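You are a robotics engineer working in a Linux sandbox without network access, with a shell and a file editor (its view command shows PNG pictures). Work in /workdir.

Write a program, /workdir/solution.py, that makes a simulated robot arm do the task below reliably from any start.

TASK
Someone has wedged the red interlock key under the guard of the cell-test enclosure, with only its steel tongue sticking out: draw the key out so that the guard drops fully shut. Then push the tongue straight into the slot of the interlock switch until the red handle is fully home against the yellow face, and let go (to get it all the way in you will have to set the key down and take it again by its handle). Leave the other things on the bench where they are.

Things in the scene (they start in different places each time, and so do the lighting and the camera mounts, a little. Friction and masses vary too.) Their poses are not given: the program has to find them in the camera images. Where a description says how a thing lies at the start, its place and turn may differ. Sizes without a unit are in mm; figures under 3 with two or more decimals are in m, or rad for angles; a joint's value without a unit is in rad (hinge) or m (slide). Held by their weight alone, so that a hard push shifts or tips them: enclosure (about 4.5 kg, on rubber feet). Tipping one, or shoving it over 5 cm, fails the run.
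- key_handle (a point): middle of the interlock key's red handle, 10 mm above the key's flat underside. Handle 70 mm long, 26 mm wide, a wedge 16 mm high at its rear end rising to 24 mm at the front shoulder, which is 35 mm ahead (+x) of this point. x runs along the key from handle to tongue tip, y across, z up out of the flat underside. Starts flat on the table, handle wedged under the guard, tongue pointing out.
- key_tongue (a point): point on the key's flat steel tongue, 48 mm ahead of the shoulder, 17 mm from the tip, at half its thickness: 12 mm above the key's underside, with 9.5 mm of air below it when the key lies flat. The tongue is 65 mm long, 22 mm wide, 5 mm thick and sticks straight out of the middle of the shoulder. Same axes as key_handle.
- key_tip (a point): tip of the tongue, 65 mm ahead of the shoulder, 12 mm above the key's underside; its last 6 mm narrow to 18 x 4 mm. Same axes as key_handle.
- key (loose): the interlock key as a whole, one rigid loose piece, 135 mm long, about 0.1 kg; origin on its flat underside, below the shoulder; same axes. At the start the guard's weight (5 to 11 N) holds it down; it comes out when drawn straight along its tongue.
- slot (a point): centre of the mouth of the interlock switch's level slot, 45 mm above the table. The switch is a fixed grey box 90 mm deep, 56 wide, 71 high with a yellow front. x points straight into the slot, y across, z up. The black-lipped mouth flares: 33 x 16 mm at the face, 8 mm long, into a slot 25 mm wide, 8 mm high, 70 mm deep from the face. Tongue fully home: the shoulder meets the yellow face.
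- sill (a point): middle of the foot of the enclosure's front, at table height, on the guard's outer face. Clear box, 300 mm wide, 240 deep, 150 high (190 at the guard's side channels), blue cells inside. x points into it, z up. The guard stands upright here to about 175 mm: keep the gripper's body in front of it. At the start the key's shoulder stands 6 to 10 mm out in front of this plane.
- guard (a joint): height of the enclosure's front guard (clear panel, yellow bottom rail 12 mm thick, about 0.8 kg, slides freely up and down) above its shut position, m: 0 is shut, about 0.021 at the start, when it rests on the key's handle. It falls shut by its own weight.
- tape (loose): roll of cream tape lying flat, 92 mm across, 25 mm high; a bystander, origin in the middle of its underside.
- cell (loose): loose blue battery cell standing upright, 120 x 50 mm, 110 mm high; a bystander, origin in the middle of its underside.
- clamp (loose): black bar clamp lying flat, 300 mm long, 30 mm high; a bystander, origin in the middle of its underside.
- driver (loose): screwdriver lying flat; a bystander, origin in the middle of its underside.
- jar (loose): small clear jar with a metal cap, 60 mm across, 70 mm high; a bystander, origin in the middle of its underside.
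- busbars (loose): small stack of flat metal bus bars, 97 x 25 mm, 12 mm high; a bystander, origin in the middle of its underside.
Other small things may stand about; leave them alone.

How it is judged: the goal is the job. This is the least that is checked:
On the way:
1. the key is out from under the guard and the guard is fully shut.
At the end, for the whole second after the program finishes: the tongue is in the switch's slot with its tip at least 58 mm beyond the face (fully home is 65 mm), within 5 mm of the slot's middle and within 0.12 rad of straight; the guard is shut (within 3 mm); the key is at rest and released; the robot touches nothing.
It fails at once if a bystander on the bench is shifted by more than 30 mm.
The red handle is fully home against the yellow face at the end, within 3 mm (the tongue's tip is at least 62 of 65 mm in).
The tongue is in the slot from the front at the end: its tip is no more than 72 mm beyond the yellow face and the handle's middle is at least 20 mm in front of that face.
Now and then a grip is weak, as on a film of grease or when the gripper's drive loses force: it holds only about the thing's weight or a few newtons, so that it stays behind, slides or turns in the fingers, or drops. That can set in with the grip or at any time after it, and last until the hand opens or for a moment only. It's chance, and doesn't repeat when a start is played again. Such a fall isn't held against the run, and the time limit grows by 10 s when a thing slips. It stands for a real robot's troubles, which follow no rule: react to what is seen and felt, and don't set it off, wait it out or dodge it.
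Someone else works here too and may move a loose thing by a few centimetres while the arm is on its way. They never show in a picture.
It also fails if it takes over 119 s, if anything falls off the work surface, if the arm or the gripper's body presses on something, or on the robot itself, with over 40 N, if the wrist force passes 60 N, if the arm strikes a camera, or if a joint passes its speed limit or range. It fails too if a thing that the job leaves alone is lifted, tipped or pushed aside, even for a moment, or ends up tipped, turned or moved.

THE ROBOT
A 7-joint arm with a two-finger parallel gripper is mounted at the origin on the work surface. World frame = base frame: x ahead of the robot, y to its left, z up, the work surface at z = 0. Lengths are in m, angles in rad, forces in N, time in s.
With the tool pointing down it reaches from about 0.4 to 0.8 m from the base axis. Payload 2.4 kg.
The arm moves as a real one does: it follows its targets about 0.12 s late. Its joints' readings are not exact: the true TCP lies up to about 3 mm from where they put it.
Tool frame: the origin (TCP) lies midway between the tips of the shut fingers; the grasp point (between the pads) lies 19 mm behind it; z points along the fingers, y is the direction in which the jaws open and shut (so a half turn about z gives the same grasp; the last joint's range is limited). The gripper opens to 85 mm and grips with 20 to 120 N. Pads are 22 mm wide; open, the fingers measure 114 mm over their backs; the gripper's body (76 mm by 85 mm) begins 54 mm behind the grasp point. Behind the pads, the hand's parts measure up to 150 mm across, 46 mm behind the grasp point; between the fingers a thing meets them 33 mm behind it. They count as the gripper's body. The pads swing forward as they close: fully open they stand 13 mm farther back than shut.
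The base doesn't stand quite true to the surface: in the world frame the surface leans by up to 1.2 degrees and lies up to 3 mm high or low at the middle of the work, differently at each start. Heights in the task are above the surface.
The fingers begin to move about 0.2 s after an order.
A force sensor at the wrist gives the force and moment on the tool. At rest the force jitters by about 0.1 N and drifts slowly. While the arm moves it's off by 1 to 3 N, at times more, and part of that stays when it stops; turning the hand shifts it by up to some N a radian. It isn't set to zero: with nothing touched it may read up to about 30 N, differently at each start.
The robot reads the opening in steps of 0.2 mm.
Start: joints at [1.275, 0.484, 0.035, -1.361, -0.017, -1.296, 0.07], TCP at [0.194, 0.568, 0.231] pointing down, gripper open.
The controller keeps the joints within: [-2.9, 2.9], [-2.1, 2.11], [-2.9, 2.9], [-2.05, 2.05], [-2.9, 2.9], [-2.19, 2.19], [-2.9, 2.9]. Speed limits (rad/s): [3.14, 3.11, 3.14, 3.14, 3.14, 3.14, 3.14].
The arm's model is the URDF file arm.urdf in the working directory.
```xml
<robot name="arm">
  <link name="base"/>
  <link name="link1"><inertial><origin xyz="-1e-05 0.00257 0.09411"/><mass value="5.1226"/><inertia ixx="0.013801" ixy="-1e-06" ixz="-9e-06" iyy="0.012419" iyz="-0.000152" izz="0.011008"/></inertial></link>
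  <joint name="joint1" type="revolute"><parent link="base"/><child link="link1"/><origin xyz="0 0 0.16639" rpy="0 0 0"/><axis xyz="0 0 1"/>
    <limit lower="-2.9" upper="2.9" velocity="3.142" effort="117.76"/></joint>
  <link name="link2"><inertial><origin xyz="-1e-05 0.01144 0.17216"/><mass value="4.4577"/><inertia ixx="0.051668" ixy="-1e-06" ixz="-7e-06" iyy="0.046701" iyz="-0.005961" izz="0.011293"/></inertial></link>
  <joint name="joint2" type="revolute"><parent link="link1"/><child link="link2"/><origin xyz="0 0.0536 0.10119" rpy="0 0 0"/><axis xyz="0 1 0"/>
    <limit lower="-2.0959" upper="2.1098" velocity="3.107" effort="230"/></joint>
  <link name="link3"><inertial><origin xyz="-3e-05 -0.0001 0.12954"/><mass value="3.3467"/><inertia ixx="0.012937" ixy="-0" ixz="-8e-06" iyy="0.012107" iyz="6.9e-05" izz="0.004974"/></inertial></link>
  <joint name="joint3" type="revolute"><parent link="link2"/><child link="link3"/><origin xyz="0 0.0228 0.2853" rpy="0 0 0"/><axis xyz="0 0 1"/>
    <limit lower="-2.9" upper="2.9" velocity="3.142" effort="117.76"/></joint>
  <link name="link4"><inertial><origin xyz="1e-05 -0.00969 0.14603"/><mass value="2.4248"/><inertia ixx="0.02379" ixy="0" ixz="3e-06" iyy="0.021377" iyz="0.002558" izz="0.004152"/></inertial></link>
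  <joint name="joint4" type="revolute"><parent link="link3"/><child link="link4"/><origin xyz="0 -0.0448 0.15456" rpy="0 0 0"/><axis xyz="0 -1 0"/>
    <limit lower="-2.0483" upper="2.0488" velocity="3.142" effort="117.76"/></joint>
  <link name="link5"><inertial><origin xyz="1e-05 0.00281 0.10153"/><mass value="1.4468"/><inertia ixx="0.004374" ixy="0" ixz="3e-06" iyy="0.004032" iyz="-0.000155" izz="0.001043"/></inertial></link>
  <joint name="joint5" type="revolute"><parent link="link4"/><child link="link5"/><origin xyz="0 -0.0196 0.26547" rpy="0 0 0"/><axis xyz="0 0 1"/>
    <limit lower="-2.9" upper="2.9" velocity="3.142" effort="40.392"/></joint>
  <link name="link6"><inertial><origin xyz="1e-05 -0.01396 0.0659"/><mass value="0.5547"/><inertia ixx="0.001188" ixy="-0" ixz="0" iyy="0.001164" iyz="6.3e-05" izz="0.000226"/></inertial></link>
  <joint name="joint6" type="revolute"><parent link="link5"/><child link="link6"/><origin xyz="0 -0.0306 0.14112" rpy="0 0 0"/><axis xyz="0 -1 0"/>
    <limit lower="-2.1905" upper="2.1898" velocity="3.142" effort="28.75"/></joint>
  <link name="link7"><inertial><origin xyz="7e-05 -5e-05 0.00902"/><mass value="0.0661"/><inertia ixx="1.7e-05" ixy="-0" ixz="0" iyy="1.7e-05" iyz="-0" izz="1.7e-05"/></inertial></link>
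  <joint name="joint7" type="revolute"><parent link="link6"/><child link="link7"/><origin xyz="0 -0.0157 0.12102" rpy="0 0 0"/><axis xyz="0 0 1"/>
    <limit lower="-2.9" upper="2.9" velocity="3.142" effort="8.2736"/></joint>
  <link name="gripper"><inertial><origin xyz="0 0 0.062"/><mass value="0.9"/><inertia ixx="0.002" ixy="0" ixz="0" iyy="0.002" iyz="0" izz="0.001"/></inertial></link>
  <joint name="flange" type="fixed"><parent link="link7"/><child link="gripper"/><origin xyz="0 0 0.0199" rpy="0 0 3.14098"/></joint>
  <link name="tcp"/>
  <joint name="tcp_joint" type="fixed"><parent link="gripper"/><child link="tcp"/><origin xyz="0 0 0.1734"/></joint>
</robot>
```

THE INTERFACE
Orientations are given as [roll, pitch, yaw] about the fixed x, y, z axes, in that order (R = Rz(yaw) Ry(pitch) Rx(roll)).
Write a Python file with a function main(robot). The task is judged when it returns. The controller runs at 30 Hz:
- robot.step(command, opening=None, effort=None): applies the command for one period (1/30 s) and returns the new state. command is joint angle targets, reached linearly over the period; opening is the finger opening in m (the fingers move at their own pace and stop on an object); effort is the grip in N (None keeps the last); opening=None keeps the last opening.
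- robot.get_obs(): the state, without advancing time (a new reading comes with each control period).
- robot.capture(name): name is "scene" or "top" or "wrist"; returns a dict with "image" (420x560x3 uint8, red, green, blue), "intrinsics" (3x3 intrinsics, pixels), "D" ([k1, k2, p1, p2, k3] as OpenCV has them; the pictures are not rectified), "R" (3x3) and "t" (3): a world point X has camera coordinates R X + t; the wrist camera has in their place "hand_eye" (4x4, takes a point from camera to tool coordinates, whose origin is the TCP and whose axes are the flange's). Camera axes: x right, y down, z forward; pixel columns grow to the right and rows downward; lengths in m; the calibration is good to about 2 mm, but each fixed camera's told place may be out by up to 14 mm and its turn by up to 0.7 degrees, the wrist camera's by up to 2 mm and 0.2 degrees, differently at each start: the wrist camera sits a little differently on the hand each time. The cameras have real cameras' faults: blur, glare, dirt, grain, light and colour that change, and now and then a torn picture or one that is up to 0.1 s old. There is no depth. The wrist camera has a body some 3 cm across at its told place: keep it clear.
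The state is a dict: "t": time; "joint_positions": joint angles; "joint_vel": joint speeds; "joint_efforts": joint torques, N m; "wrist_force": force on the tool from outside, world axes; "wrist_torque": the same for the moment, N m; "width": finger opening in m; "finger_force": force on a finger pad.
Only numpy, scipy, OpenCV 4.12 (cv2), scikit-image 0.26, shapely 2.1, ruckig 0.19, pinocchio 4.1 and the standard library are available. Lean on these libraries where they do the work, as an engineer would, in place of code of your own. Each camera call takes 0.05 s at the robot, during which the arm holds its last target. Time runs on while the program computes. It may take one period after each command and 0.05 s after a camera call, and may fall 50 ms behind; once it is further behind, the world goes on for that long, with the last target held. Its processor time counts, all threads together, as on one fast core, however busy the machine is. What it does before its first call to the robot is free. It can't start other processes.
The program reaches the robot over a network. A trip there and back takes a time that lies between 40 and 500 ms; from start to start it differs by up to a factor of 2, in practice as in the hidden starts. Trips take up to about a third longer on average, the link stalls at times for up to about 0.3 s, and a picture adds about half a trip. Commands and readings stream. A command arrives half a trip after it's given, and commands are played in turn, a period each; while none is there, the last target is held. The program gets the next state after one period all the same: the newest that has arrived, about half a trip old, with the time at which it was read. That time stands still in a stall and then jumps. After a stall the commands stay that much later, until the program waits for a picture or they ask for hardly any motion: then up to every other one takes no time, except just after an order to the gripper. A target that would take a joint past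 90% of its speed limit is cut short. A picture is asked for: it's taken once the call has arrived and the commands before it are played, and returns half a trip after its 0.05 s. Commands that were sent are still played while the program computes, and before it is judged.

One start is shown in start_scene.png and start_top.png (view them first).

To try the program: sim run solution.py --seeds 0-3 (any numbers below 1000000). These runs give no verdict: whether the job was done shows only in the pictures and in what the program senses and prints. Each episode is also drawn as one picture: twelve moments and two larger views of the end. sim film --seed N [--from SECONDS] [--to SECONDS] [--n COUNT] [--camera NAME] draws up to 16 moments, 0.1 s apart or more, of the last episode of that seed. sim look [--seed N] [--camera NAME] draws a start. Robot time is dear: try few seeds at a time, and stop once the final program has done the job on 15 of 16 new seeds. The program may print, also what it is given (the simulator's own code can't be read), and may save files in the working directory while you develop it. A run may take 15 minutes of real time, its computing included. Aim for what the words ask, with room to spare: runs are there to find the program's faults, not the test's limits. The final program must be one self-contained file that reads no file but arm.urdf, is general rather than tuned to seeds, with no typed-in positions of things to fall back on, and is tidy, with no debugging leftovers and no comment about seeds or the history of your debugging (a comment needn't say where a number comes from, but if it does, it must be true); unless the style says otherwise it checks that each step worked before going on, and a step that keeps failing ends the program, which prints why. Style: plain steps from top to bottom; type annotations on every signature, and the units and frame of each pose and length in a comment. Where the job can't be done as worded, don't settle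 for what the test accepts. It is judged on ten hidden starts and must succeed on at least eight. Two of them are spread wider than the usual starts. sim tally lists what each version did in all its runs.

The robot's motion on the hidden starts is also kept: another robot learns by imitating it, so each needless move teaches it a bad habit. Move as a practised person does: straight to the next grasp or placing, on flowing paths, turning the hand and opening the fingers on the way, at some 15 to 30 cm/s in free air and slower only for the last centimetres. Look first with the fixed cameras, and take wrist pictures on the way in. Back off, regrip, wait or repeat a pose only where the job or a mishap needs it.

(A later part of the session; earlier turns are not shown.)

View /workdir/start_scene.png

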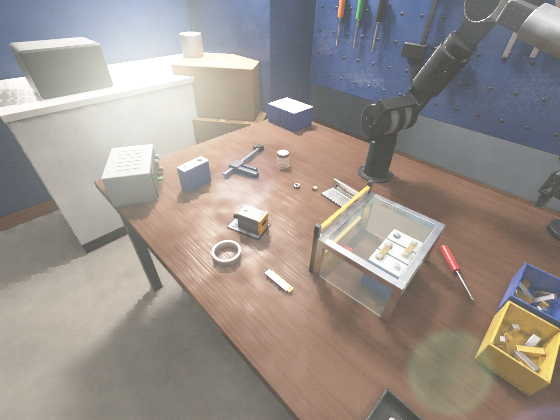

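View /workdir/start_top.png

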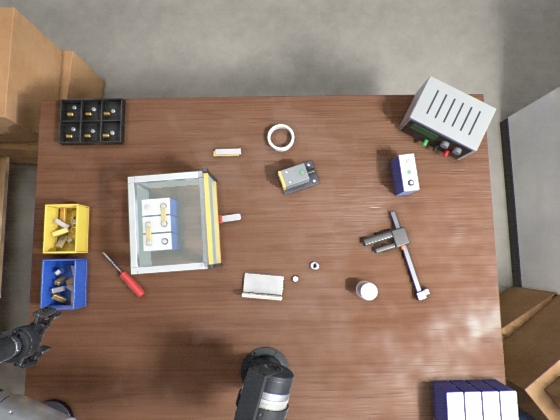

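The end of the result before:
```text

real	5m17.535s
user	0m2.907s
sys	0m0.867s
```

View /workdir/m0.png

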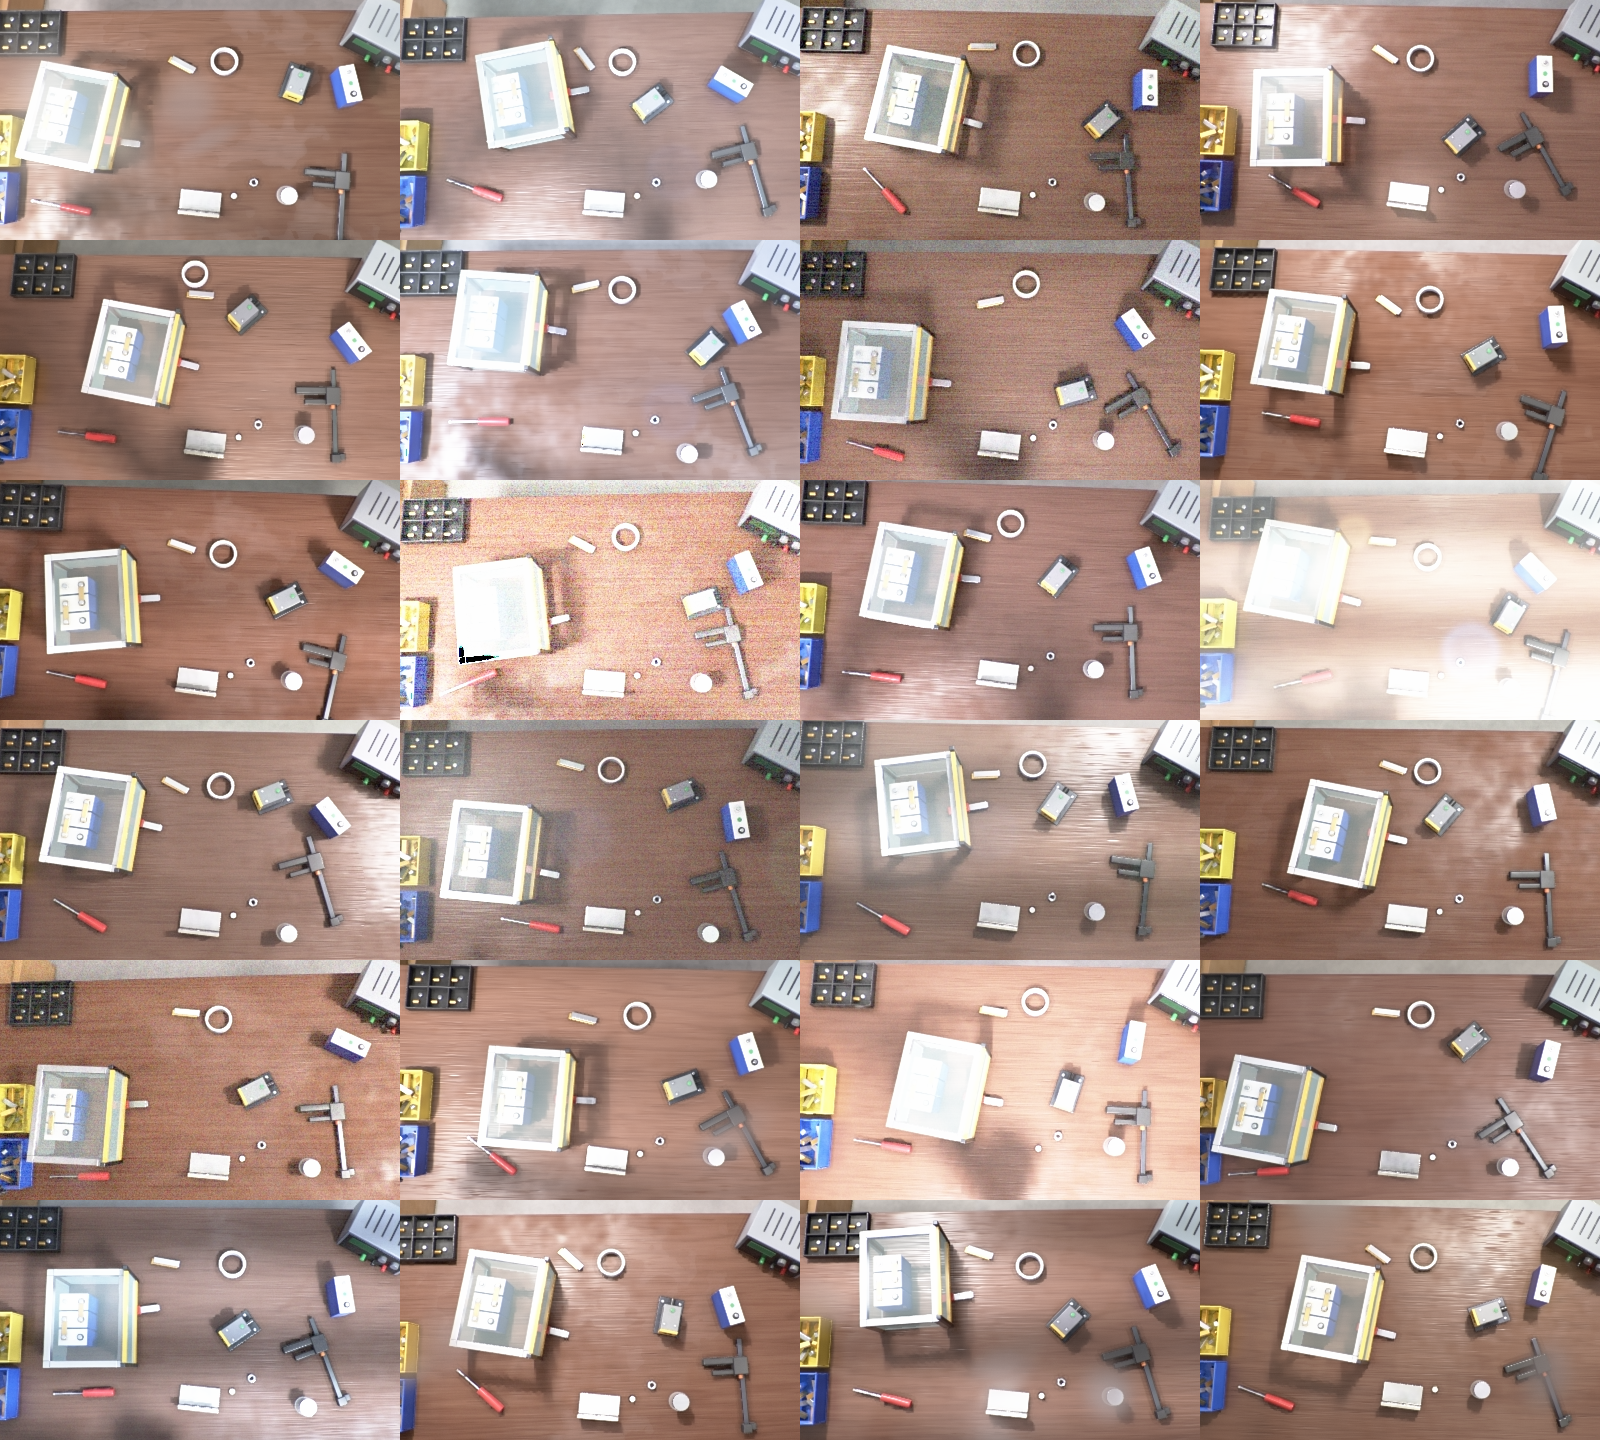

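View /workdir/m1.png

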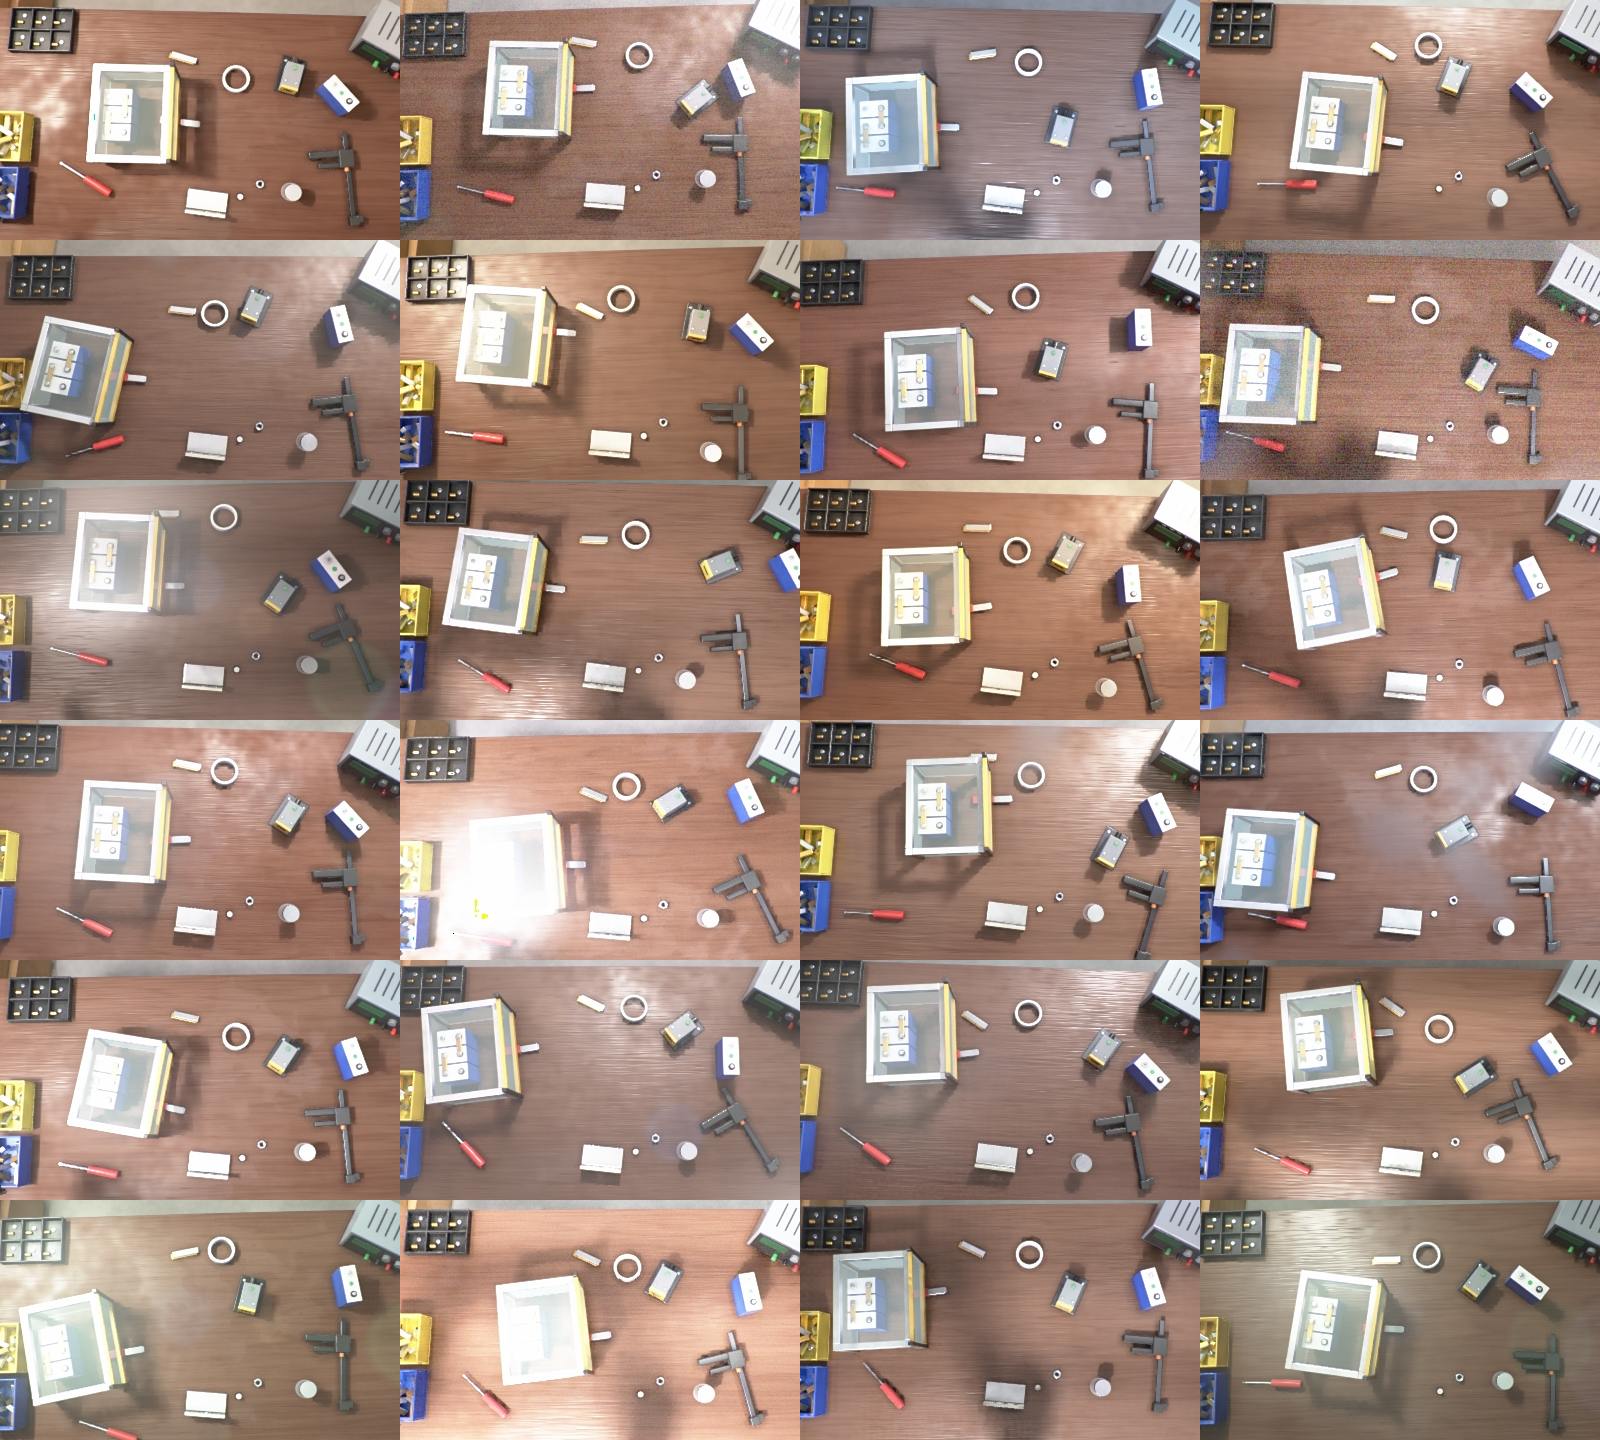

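```bash
cd /workdir; cat > lib0.py <<'E'
import numpy as np, pinocchio as pin, cv2
from scipy.spatial.transform import Rotation as Rot
M=pin.buildModelFromUrdf('arm.urdf'); Dt=M.createData(); F=M.getFrameId('tcp')
def fk(q):
    pin.framesForwardKinematics(M,Dt,np.asarray(q,float)); return Dt.oMf[F].homogeneous.copy()
def ik(T,q):
    q=q.copy()
    for i in range(50):
        C=fk(q); e=np.r_[T[:3,3]-C[:3,3],pin.log3(T[:3,:3]@C[:3,:3].T)]
        if np.abs(e).max()<1e-6: break
        J=pin.computeFrameJacobian(M,Dt,q,F,pin.LOCAL_WORLD_ALIGNED)
        q+=J.T@np.linalg.solve(J@J.T+1e-6*np.eye(6),e)
    return q
def pose(p,yaw,pitch=0):
    T=np.eye(4); T[:3,3]=p; T[:3,:3]=Rot.from_euler('ZYX',[yaw,-pitch,np.pi]).as_matrix(); return T
def back(c,px,z):
    n=cv2.undistortPoints(np.array([[px]],float),np.array(c['intrinsics']),np.array(c['D'])).ravel()
    R=np.array(c['R']);o=-R.T@c['t'];d=R.T@np.r_[n,1];return o+d*(z-o[2])/d[2]
E
python -c "
from lib0 import *
import pickle,glob
print(fk([1.275, 0.484, 0.035, -1.361, -0.017, -1.296, 0.07]).round(3))
o,d=pickle.load(open(glob.glob('data/p1*')[0],'rb'));c=d['top'][0]
print(-c['R'].T@c['t'], -d['scene'][0]['R'].T@d['scene'][0]['t'])
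for px,z in [((231,183),.014),((249,179),.014),((301,201),.07),((321,184),.07)]: print(back(c,px,z))
cv2.imwrite('m.png',cv2.resize(c['image'][110:260,130:360,::-1],None,fx=6,fy=6,interpolation=cv2.INTER_CUBIC))
"
```

View /workdir/m.png

```text
[[ 0.324  0.946  0.     0.194]
 [ 0.946 -0.324  0.001  0.568]
 [ 0.001  0.    -1.     0.232]
 [ 0.     0.     0.     1.   ]]
[ 0.37092083 -0.05090533  1.28905082] [1.11739878 0.47587677 0.65413539]
[0.64348211 0.12999038 0.014     ]
[0.65611078 0.06817304 0.014     ]
[ 0.56695088 -0.10530026  0.07      ]
[ 0.62182922 -0.17207919  0.07      ]
```

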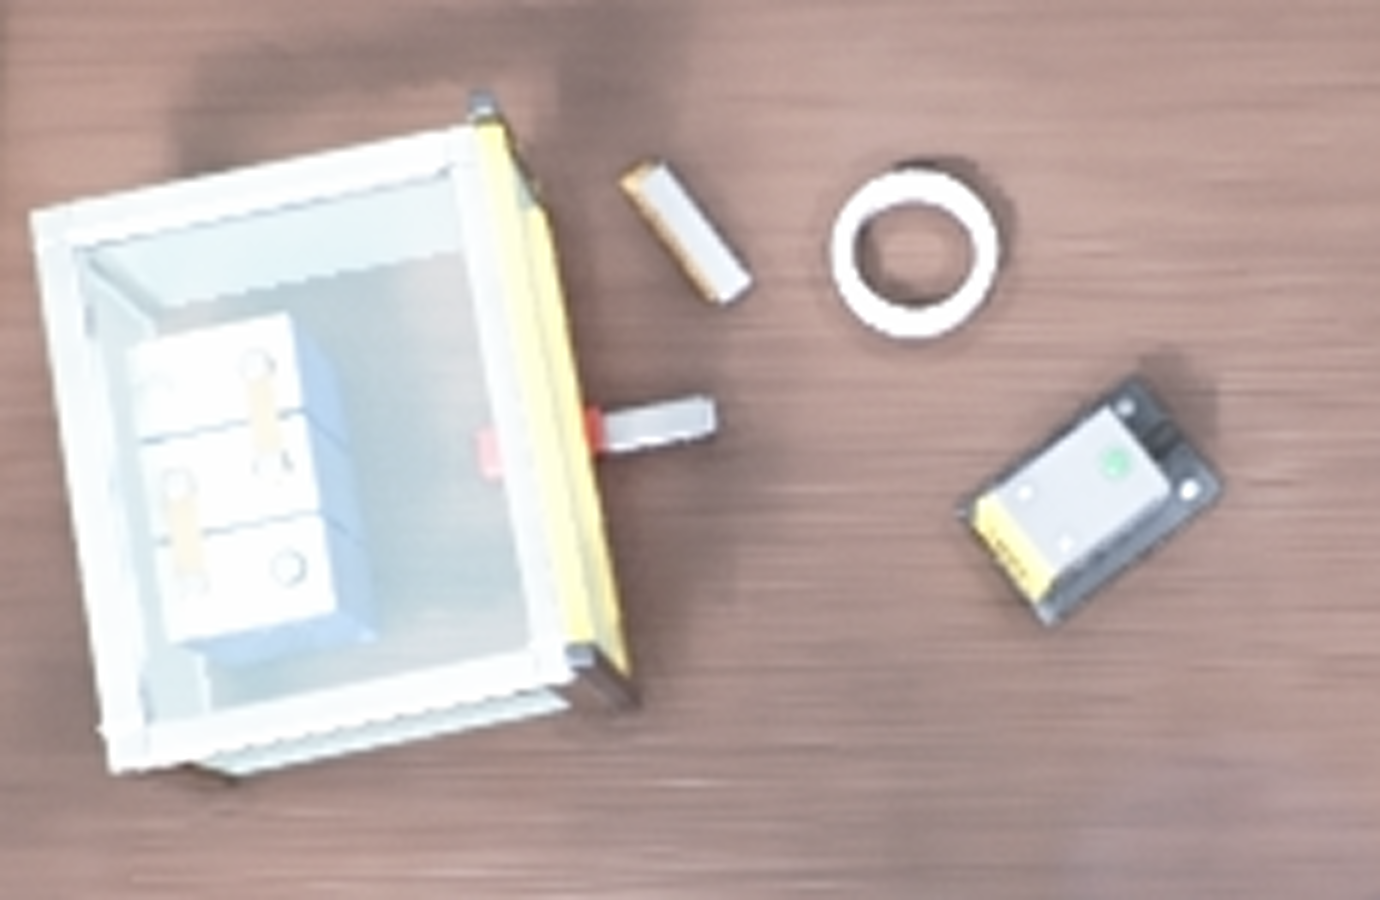

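```bash
cd /workdir; cat lib0.py > probe2.py; cat >> probe2.py <<'E'
import pickle
from scipy.spatial.transform import Slerp
def main(robot):
    q=np.array(robot.get_obs()['joint_positions']); out=[]; log=[]
    def go(T,dur,op=None):
        nonlocal q
        A=fk(q); s=Slerp([0,1],Rot.from_matrix([A[:3,:3],T[:3,:3]])); n=int(dur*30)
        for i in range(1,n+1):
            u=i/n;u=u**3*(10-15*u+6*u*u);X=np.eye(4);X[:3,:3]=s(u).as_matrix();X[:3,3]=A[:3,3]+u*(T[:3,3]-A[:3,3])
            q=ik(X,q); log.append((q,robot.step(q,op)))
    def snap():
        for i in range(8): log.append((q,robot.step(q)))
        c=robot.capture('wrist'); o=robot.step(q); out.append((c,o,q.copy())); print(o['t'],(o['joint_positions']-q).round(4),q.round(2))
    ky=np.radians(-78.5); k=np.array([.6435,.130,0]); kd=np.array([np.cos(ky),np.sin(ky),0]); Z=np.array([0,0,1.])
    sy=np.radians(-50.6); s=np.array([.567,-.105,0]); sd=np.array([np.cos(sy),np.sin(sy),0]); sl=np.cross(Z,sd)
    go(pose(k+kd*.07+Z*.25,ky),3.,.05)
    go(pose(k+kd*.06+Z*.09,ky),1.5); snap()
    go(pose(k+kd*.055+Z*.04,ky),1.); snap()
    go(pose(k+kd*.07+Z*.13,ky),1.)
    go(pose(s-sd*.07+Z*.13,sy,.55),2.,.085); snap()
    go(pose(s-sd*.04+Z*.09,sy,.8),1.2); snap()
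    go(pose(s+sd*.0+Z*.12,sy,0),1.5); snap()
    go(pose(s+sd*.04+Z*.12,sy+1.2,0.4),1.5); snap()
    go(pose(s-sd*.1+Z*.12,sy,0),1.5)
    go(pose(s-sd*.1+Z*.04,sy,0),1.,.026); snap()
    go(pose(s-sd*.035+Z*.04,sy,0),1.); snap()
    pickle.dump((out,log),open('data/w1.pkl','wb'))
E
sim run probe2.py --seeds 1; python -c "
import pickle,cv2,numpy as np
out,log=pickle.load(open('data/w1.pkl','rb'))
im=[c['image'][...,::-1] for c,_,_ in out]; im.append(im[0]*0)
cv2.imwrite('m.png',np.vstack([np.hstack(im[j:j+3]) for j in range(0,9,3)]))"
```

View /workdir/m.png

```text
seed 1: ran (27.55 s)
  peaks (forces smoothed over 0.04 s; joint_speed as a share of its limit): {'wrist_N': 2.36, 'joint_speed': 0.62}
  printed:
    5.3333 [ 0.     -0.0005 -0.0001  0.0001 -0.      0.     -0.    ] [ 0.42  0.9  -0.5  -1.18  0.42 -1.16  1.28]
    7.525 [ 0.      0.0001 -0.0001  0.0001  0.      0.      0.    ] [ 0.42  0.95 -0.48 -1.22  0.44 -1.08  1.27]
    11.85 [-0.0006 -0.      0.0001  0.0002 -0.      0.     -0.    ] [ 0.93  0.7  -0.89 -1.91  0.07 -0.48  1.07]
    14.2417 [ 0.     -0.0006 -0.      0.0001 -0.0001  0.      0.    ] [ 1.04  1.04 -0.99 -1.99  0.12 -0.19  1.24]
    17.1167 [ 0.0008 -0.     -0.0001 -0.0001 -0.      0.     -0.    ] [ 0.12  0.64 -0.37 -1.48  0.25 -1.06  0.58]
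    19.7583 [ 0.0001  0.     -0.0001  0.0001 -0.0001 -0.0001 -0.    ] [-0.31  0.44  0.03 -1.77  0.36 -0.63 -0.86]
    23.5 [ 0.     -0.0001 -0.0001  0.0001 -0.      0.      0.    ] [ 0.27  0.63 -0.35 -1.76  0.29 -0.8   0.67]
    25.7333 [ 0.0002 -0.0001  0.      0.      0.     -0.     -0.    ] [ 0.15  0.7  -0.33 -1.63  0.28 -0.86  0.59]
seed 1 drawn, picture: /workdir/pics/film_3_1.png
1 run
```

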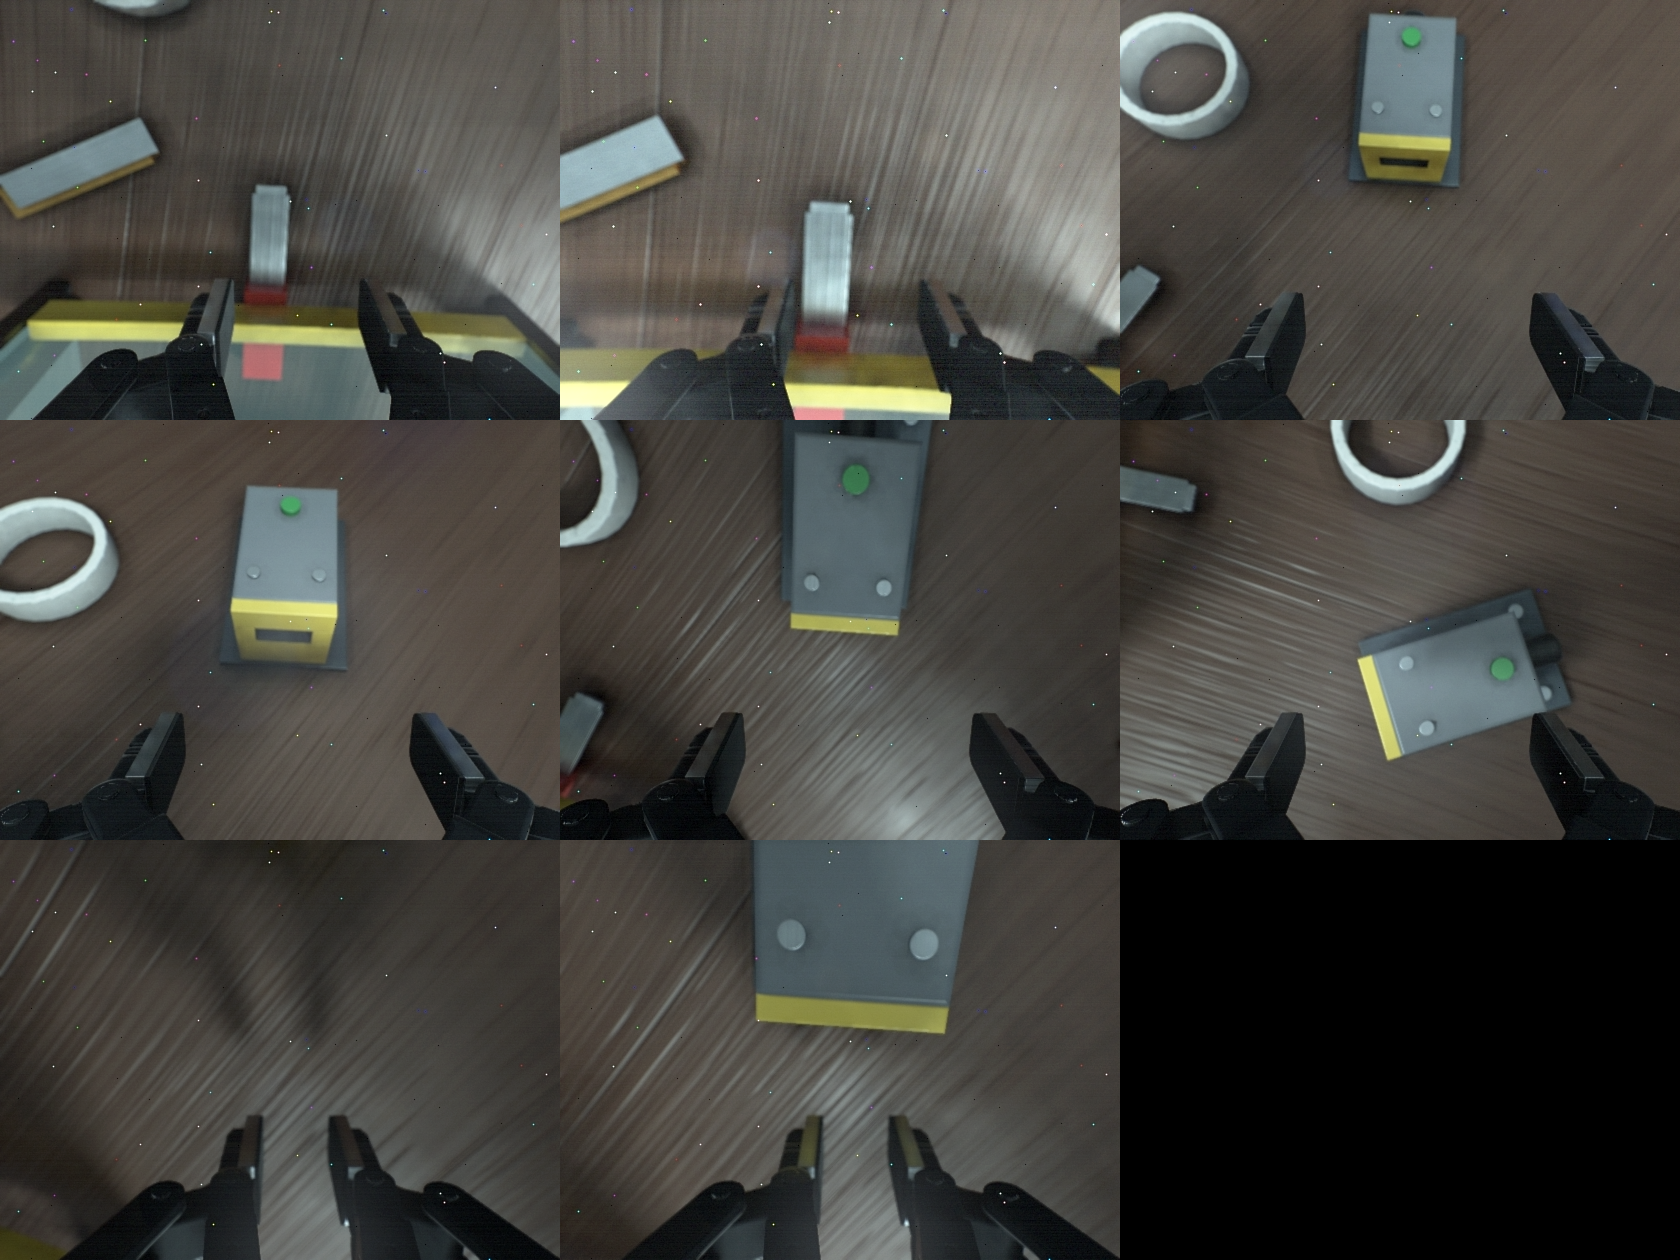

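```bash
cd /workdir; python -c "
import pickle,cv2,numpy as np
out,log=pickle.load(open('data/w1.pkl','rb'))
def crop(i,x,y):
    im=cv2.medianBlur(out[i][0]['image'][...,::-1],3)[y:y+220,x:x+240]
    im=((im/255.)**.6*255).astype(np.uint8)
    return cv2.resize(im,None,fx=4,fy=4,interpolation=cv2.INTER_CUBIC)
cv2.imwrite('m.png',np.vstack([np.hstack([crop(2,180,0),crop(3,180,50)]),np.hstack([crop(4,180,0),crop(5,225,140)])]))"
```

View /workdir/m.png

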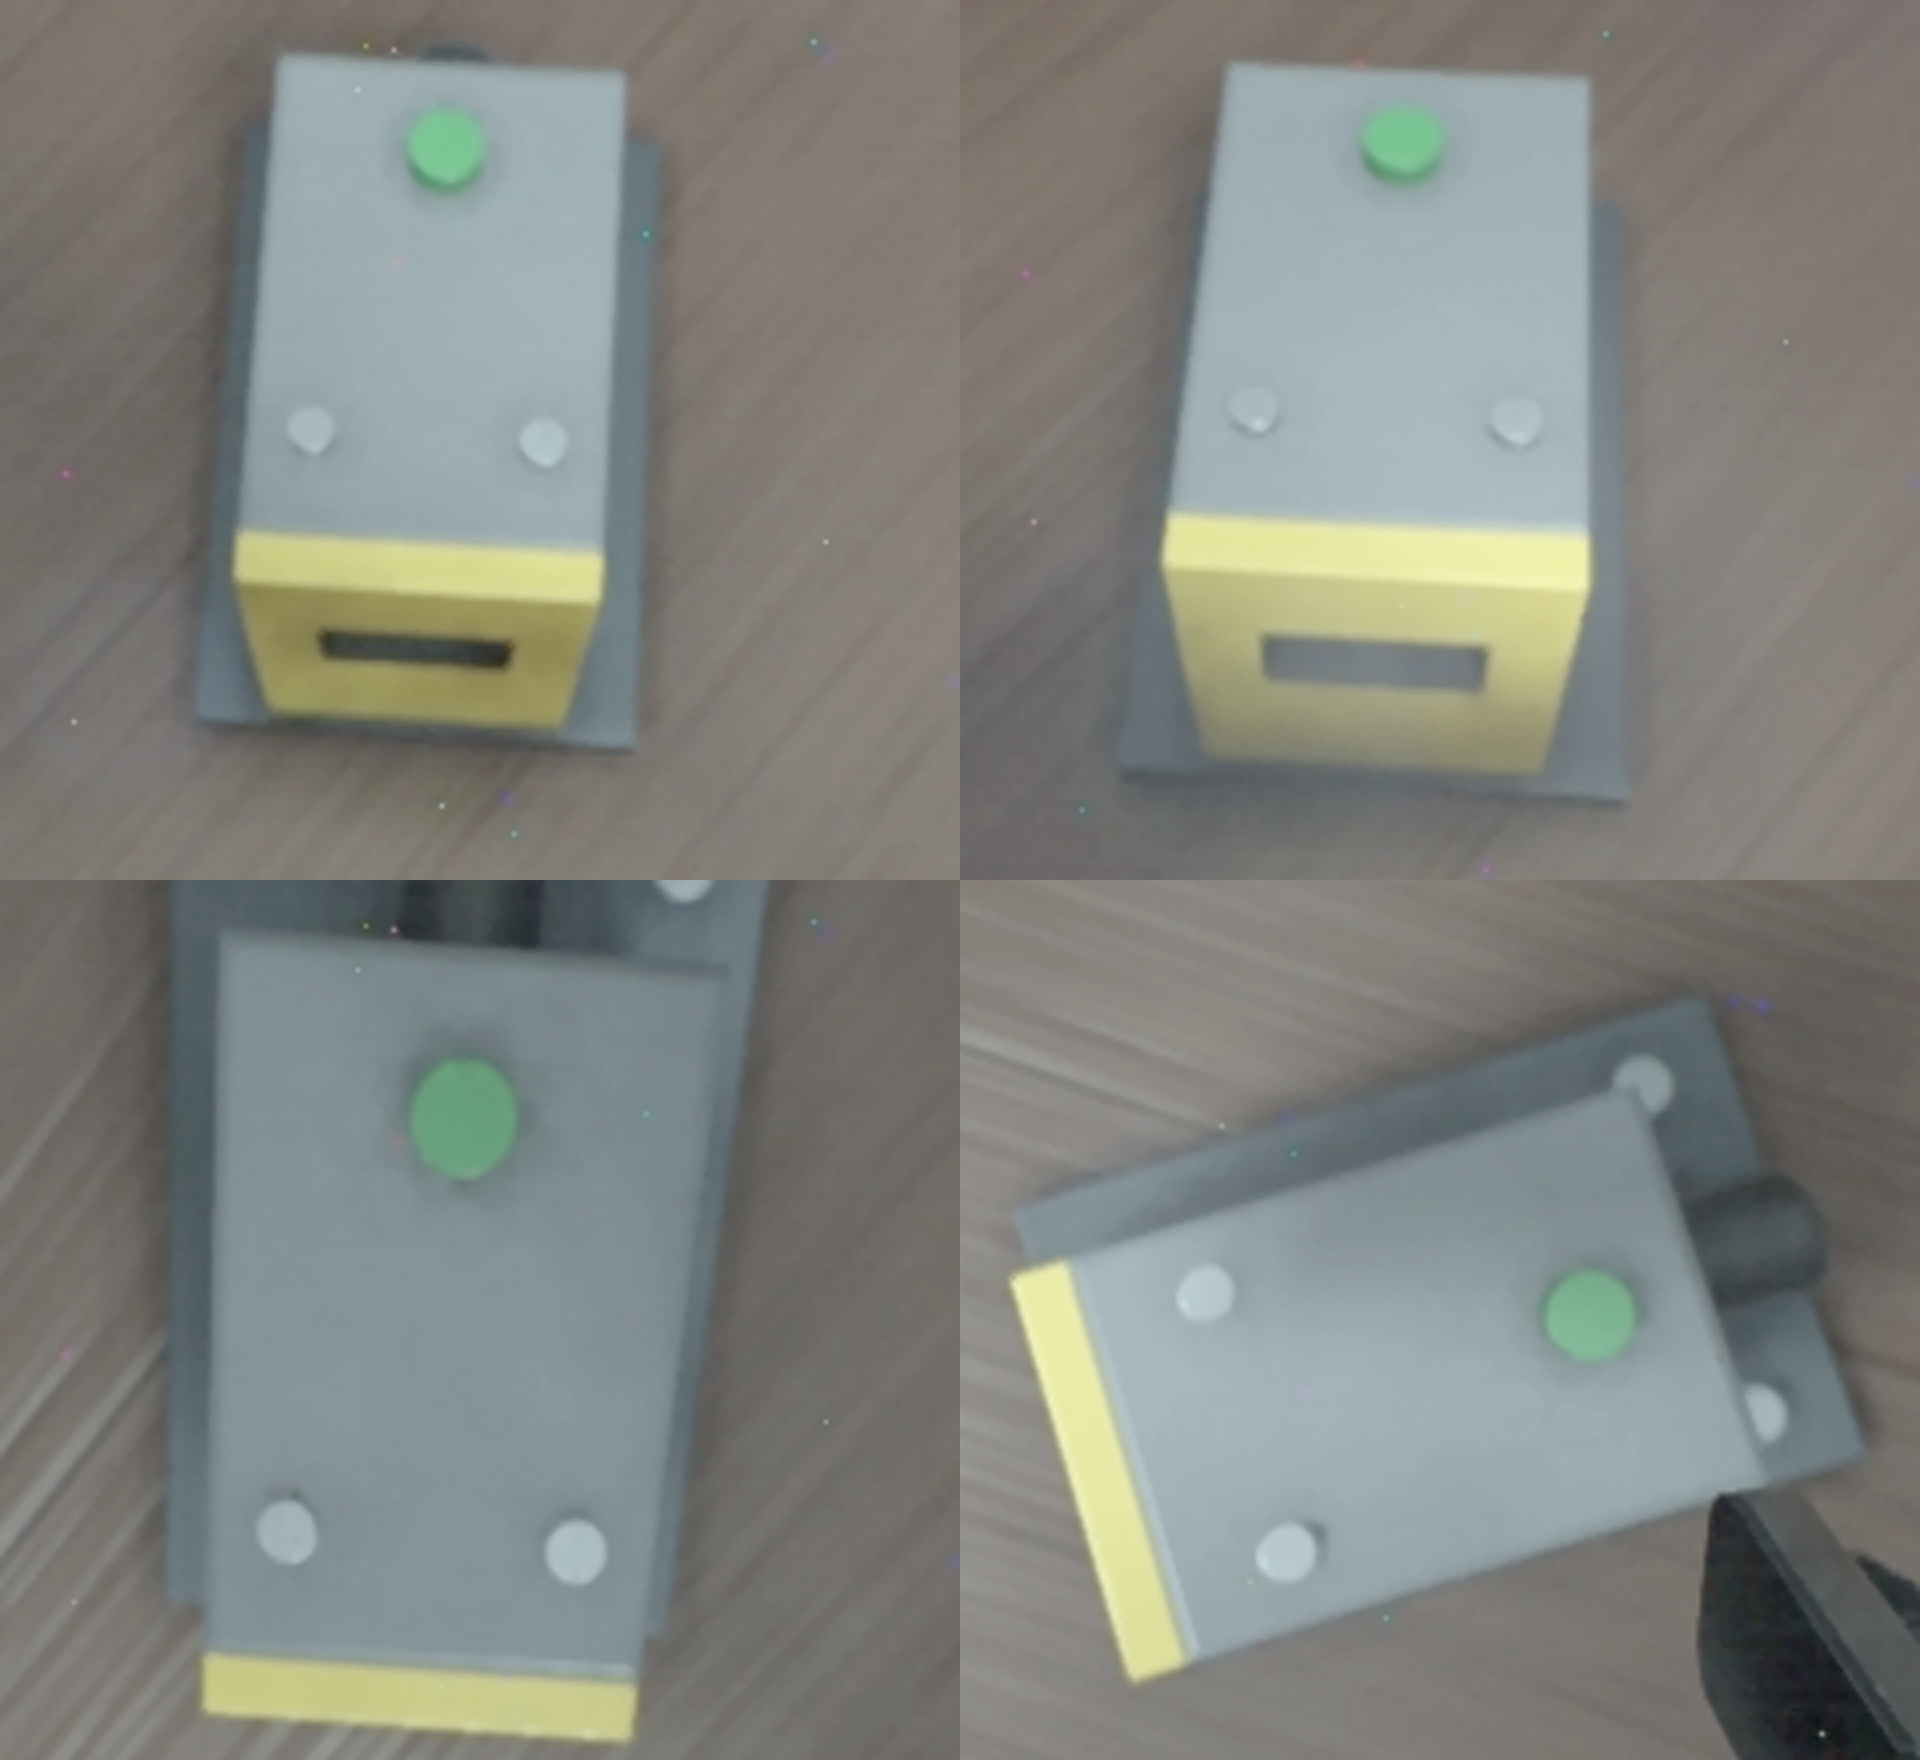

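```bash
cd /workdir; cat > tri.py <<'E'
from lib0 import *
import pickle
from scipy.optimize import least_squares
out,log=pickle.load(open('data/w1.pkl','rb'))
off={2:(180,0,0,0),3:(180,50,960,0),4:(180,0,0,880),5:(225,140,960,880)}
obs={'FL':{2:(235,580),3:(1162,565),4:(202,1712),5:(1011,1277)},
'FR':{2:(601,603),3:(1590,591),4:(633,1742),5:(1132,1683)},
'SL':{2:(238,531),3:(1168,513),4:(204,1653),5:(1065,1259)},
'SR':{2:(603,553),3:(1590,537),4:(637,1686),5:(1187,1663)},
'BL':{2:(279,54),3:(1227,63),4:(221,929),5:(1636,1086)},
'BR':{2:(626,72),3:(1591,78),4:(727,968),5:(1768,1484)},
'scL':{2:(311,429),3:(1253,408),4:(287,1532),5:(1205,1293)},
'scR':{2:(544,441),3:(1517,419),4:(576,1552),5:(1286,1552)},
'led':{2:(446,144),3:(1403,139),4:(463,1118),5:(1590,1316)},
'pFL':{2:(196,716),3:(1119,768),4:(167,1596),5:(1013,1213)},
'pFR':{2:(635,745),3:(1630,797),4:(665,1632)},
'pBL':{2:(243,128),5:(1700,994)},
'pBR':{2:(659,146),3:(1619,203),5:(1866,1452)},
'mTL':{2:(319,628),3:(1260,633)},'mTR':{2:(513,640),3:(1490,646)},'mBL':{2:(323,657),3:(1266,680)},'mBR':{2:(509,670),3:(1484,692)},
'yBL':{2:(271,712),3:(1206,756)},'yBR':{2:(562,729),3:(1542,774)}}
names=list(obs)
def proj(i,X,d):
    c,o,q=out[i];H=np.eye(4);H[:3,3]=d[:3];H[:3,:3]=Rot.from_rotvec(d[3:]).as_matrix()
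    C=np.linalg.inv(fk(o['joint_positions'])@c['hand_eye']@H)
    return cv2.projectPoints((C[:3,:3]@X+C[:3,3])[None],np.zeros(3),np.zeros(3),c['intrinsics'],np.array(c['D']))[0].ravel()
def res(x):
    r=list(x[:3]/.002*.3)+list(x[3:6]/.003*.3)
    for k,n in enumerate(names):
        for i,p in obs[n].items():
            a,b,c,d=off[i]; r+=list(proj(i,x[6+3*k:9+3*k],x[:6])-[(p[0]-c+.5)/4-.5+a,(p[1]-d+.5)/4-.5+b])
    return np.array(r)
s=least_squares(res,np.r_[np.zeros(6),np.tile([.58,-.12,.06],len(names))]);print(np.std(s.fun),s.x[:6])
P=dict(zip(names,s.x[6:].reshape(-1,3)));o=(P['FL']+P['FR'])/2;x=(P['BL']+P['BR'])/2-o;x/=np.linalg.norm(x);y=P['FL']-P['FR']+P['BL']-P['BR'];y-=x*(x@y);y/=np.linalg.norm(y);R=np.c_[x,y,np.cross(x,y)]
print(o,R)
for n in names: print(n,((P[n]-o)@R*1000+[0,0,71]).round(1))
E
python tri.py; python -c "
import pickle,numpy as np
out,log=pickle.load(open('data/w1.pkl','rb'))
for q,o in log[:240:6]: print(round(o['t'],2),(q-o['joint_positions']).round(3)[[0,6]],o['wrist_force'].round(1),o['width'])"
```

```text
0.46812636123409146 [ 0.00134249 -0.00179192 -0.00025794  0.00094305  0.00079262 -0.01928327]
[ 0.5828547  -0.11782036  0.07006879] [[ 0.59679668  0.80236832 -0.00622947]
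 [-0.80195809  0.59671104  0.02826923]
 [ 0.02639952 -0.01187521  0.99958093]]
FL [ 0.1 28.1 71.2]
FR [ -0.1 -28.1  70.8]
SL [ 8.  28.2 71.3]
SR [  7.7 -27.9  71.3]
BL [89.  27.6 70.8]
BR [ 88.4 -27.6  71.2]
scL [24.8 18.1 72.5]
scR [ 24.8 -17.9  72.8]
led [72.6  0.  74.1]
pFL [-3.9 42.7  5.6]
pFR [ -4.  -42.6   5.4]
pBL [125.3  43.3   0.8]
pBR [124.7 -42.1   3.3]
mTL [-1.2 16.2 54.8]
mTR [ -1.1 -16.1  54.6]
mBL [ 0.2 16.7 35.6]
mBR [ -1.  -16.3  38.2]
yBL [-3.8 27.7 12.6]
yBR [ -3.6 -27.8  12.5]
0.0 [-0.  0.] [  2.3 -14.5  -6.6] 0.085337
0.0 [-0.002  0.006] [  2.3 -14.5  -6.6] 0.085337
0.12 [-0.01   0.032] [  2.3 -14.5  -6.6] 0.085337
0.37 [-0.029  0.087] [  2.3 -14.5  -6.6] 0.085337
0.57 [-0.062  0.17 ] [  2.3 -14.1  -6.2] 0.075484
0.78 [-0.106  0.26 ] [  2.  -13.7  -7.1] 0.0501
0.97 [-0.164  0.343] [  2.4 -13.8  -6.7] 0.049933
1.13 [-0.242  0.425] [  1.7 -13.7  -6.6] 0.049933
1.33 [-0.324  0.472] [  2.7 -14.2  -5.9] 0.049933
1.55 [-0.391  0.49 ] [  3.6 -15.4  -6.5] 0.049933
1.66 [-0.495  0.592] [  0.6 -12.3  -7.1] 0.049933
1.91 [-0.503  0.572] [  2.4 -13.8  -5.7] 0.049933
2.09 [-0.478  0.549] [  2.6 -14.1  -7. ] 0.049933
2.38 [-0.347  0.42 ] [  2.  -13.6  -5.7] 0.049933
2.44 [-0.322  0.399] [  1.5 -14.7  -6.5] 0.049933
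2.61 [-0.226  0.291] [  1.8 -14.   -5.5] 0.049933
2.94 [-0.074  0.105] [  1.4 -14.3  -6.1] 0.049933
3.17 [-0.011  0.024] [  2.2 -14.4  -6.5] 0.049933
3.33 [ 0.015 -0.008] [  1.4 -13.9  -6.8] 0.049933
3.47 [ 0.026 -0.025] [  1.7 -13.8  -6.3] 0.049933
3.78 [ 0.028 -0.032] [  2.  -13.3  -6.2] 0.049933
3.98 [ 0.02  -0.031] [  1.3 -13.5  -6.6] 0.049933
4.13 [ 0.012 -0.025] [  2.  -13.9  -6.2] 0.049933
4.38 [ 0.004 -0.013] [  2.1 -14.   -6.1] 0.049933
5.39 [-0. -0.] [  1.9 -13.9  -6.2] 0.049933
5.7 [ 0.    -0.001] [  1.9 -13.9  -6.1] 0.049933
5.88 [ 0.001 -0.004] [  1.8 -13.9  -6.1] 0.049933
6.03 [ 0.002 -0.007] [  1.8 -14.   -6. ] 0.049933
6.22 [ 0.002 -0.008] [  1.5 -13.6  -5.9] 0.049933
6.42 [ 0.001 -0.006] [  2.1 -13.3  -6.1] 0.049933
6.69 [ 0.    -0.003] [  1.4 -13.9  -6. ] 0.049933
7.88 [-0.001  0.   ] [  1.8 -14.1  -6.4] 0.049933
8.1 [-0.004  0.002] [  1.8 -14.1  -6.4] 0.049933
8.26 [-0.01   0.005] [  1.8 -14.2  -6.5] 0.049933
8.49 [-0.015  0.008] [  2.2 -14.1  -6.8] 0.049933
8.69 [-0.016  0.007] [  1.6 -13.8  -7.6] 0.049933
8.89 [-0.007  0.001] [  1.4 -14.2  -6.9] 0.049933
9.09 [ 0.022 -0.023] [  1.8 -14.2  -6.5] 0.049933
9.3 [ 0.073 -0.065] [  1.9 -13.4  -6.4] 0.049933
9.47 [ 0.147 -0.113] [  1.8 -13.8  -6.5] 0.055944999999999995
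```

```bash
cd /workdir; sed -e 's|x\[3:6\]/.003\*.3|x[3:6]/.0003|' tri.py > tri2.py; python tri2.py; cat >> tri2.py <<'E'
print(s.fun[6:].reshape(-1,2).round(1).tolist())
# per-view PnP with nominal model
mod={'FL':(0,28,71),'FR':(0,-28,71),'SL':(8,28,71),'SR':(8,-28,71),'BL':(89,27.7,71),'BR':(89,-27.7,71),'scL':(25,18,72.5),'scR':(25,-18,72.5),'led':(72.5,0,74),'pFL':(-4,42.5,5),'pFR':(-4,-42.5,5),'pBL':(124,42.5,5),'pBR':(124,-42.5,5),'mTL':(0,16.5,53),'mTR':(0,-16.5,53),'mBL':(0,16.5,37),'mBR':(0,-16.5,37)}
for i in off:
    a,b,c,d=off[i]; ns=[n for n in mod if i in obs[n]]
    X=np.array([mod[n] for n in ns])/1000; U=np.array([[(obs[n][i][0]-c+.5)/4-.5+a,(obs[n][i][1]-d+.5)/4-.5+b] for n in ns])
    cc,o,q=out[i]; ok,rv,tv=cv2.solvePnP(X,U,cc['intrinsics'],np.array(cc['D']))
    T=np.eye(4);T[:3,:3]=cv2.Rodrigues(rv)[0];T[:3,3]=tv.ravel();W=fk(o['joint_positions'])@cc['hand_eye']@T
    print(i,((W@[0,0,.071,1])[:3]*1000).round(1),Rot.from_matrix(W[:3,:3]).as_euler('ZYX').round(3),np.std(cv2.projectPoints(X,rv,tv,cc['intrinsics'],np.array(cc['D']))[0][:,0]-U))
E
python tri2.py | tail -5
```

```text
0.6078479857676256 [ 1.65214785e-03 -1.18546558e-03 -5.74059567e-04 -1.44506953e-07
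 -6.30828537e-05 -9.10880241e-05]
[ 0.58199876 -0.11737846  0.06999636] [[ 0.58199361  0.8131577  -0.00761572]
 [-0.81290407  0.58201084  0.02122152]
 [ 0.02168887 -0.00615994  0.99974579]]
FL [ 0.2 28.2 71.1]
FR [ -0.2 -28.2  70.9]
SL [ 8.1 28.3 71.2]
SR [  7.7 -27.9  71.4]
BL [89.3 27.7 70.9]
BR [ 88.8 -27.7  71.1]
scL [24.9 18.1 72.5]
scR [ 24.8 -17.9  72.9]
led [72.8  0.1 74.1]
pFL [-3.6 42.5  5.4]
pFR [ -3.8 -42.9   5.5]
pBL [125.5  42.8   1.4]
pBR [125.1 -42.4   3.5]
mTL [-1.2 16.1 55. ]
mTR [ -0.7 -16.3  53.6]
mBL [ 0.3 16.6 35.8]
mBR [ -0.4 -16.5  37.1]
yBL [-3.9 27.5 13.4]
yBR [ -2.8 -28.   10.8]
[[-1.3, -0.1], [1.1, -0.0], [-0.1, -0.2], [-0.3, 0.2], [-1.1, 0.1], [0.3, -0.2], [0.3, -0.4], [-0.3, 0.4], [-1.1, -0.1], [1.2, 0.1], [-0.4, -0.0], [0.0, 0.2], [-1.4, 0.1], [-0.0, -0.1], [0.7, -0.4], [-0.2, 0.6], [-0.7, -0.3], [1.9, 0.2], [-0.4, 0.1], [-0.3, -0.5], [-1.6, 0.0], [0.1, 0.4], [1.2, 0.7], [0.9, -0.7], [-1.2, -0.0], [1.2, -0.0], [-0.2, -0.1], [-0.2, 0.1], [-1.3, -0.0], [0.4, 0.1], [0.3, -0.1], [0.1, 0.5], [-1.1, 0.1], [0.9, -0.1], [0.3, -0.0], [-0.1, -0.1], [-0.6, 0.6], [1.8, -0.3], [-0.5, 0.6], [0.3, -1.1], [-0.6, 0.1], [0.2, -0.0], [0.3, -0.0], [0.8, -0.1], [-0.3, -0.6], [-0.9, -0.5], [0.8, 0.5], [-0.1, 0.1], [-1.2, 0.1], [1.0, -0.1], [-0.4, -0.0], [0.4, 0.0], [-1.0, 0.1], [0.9, -0.1], [-0.5, -0.1], [0.5, 0.0], [-1.1, 0.1], [0.9, -0.1], [-0.9, -0.2], [0.8, 0.1]]
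2 [ 582.  -115.9   69.5] [-0.949 -0.019 -0.003] 0.49190297659566873
3 [ 582.5 -114.8   70.3] [-0.947 -0.022 -0.002] 0.431506322452886
4 [ 582.6 -115.2   70.1] [-0.951 -0.025 -0.014] 0.4908018032854223
5 [ 580.5 -116.1   68.9] [-0.952 -0.025 -0.007] 0.5265607091263211
```

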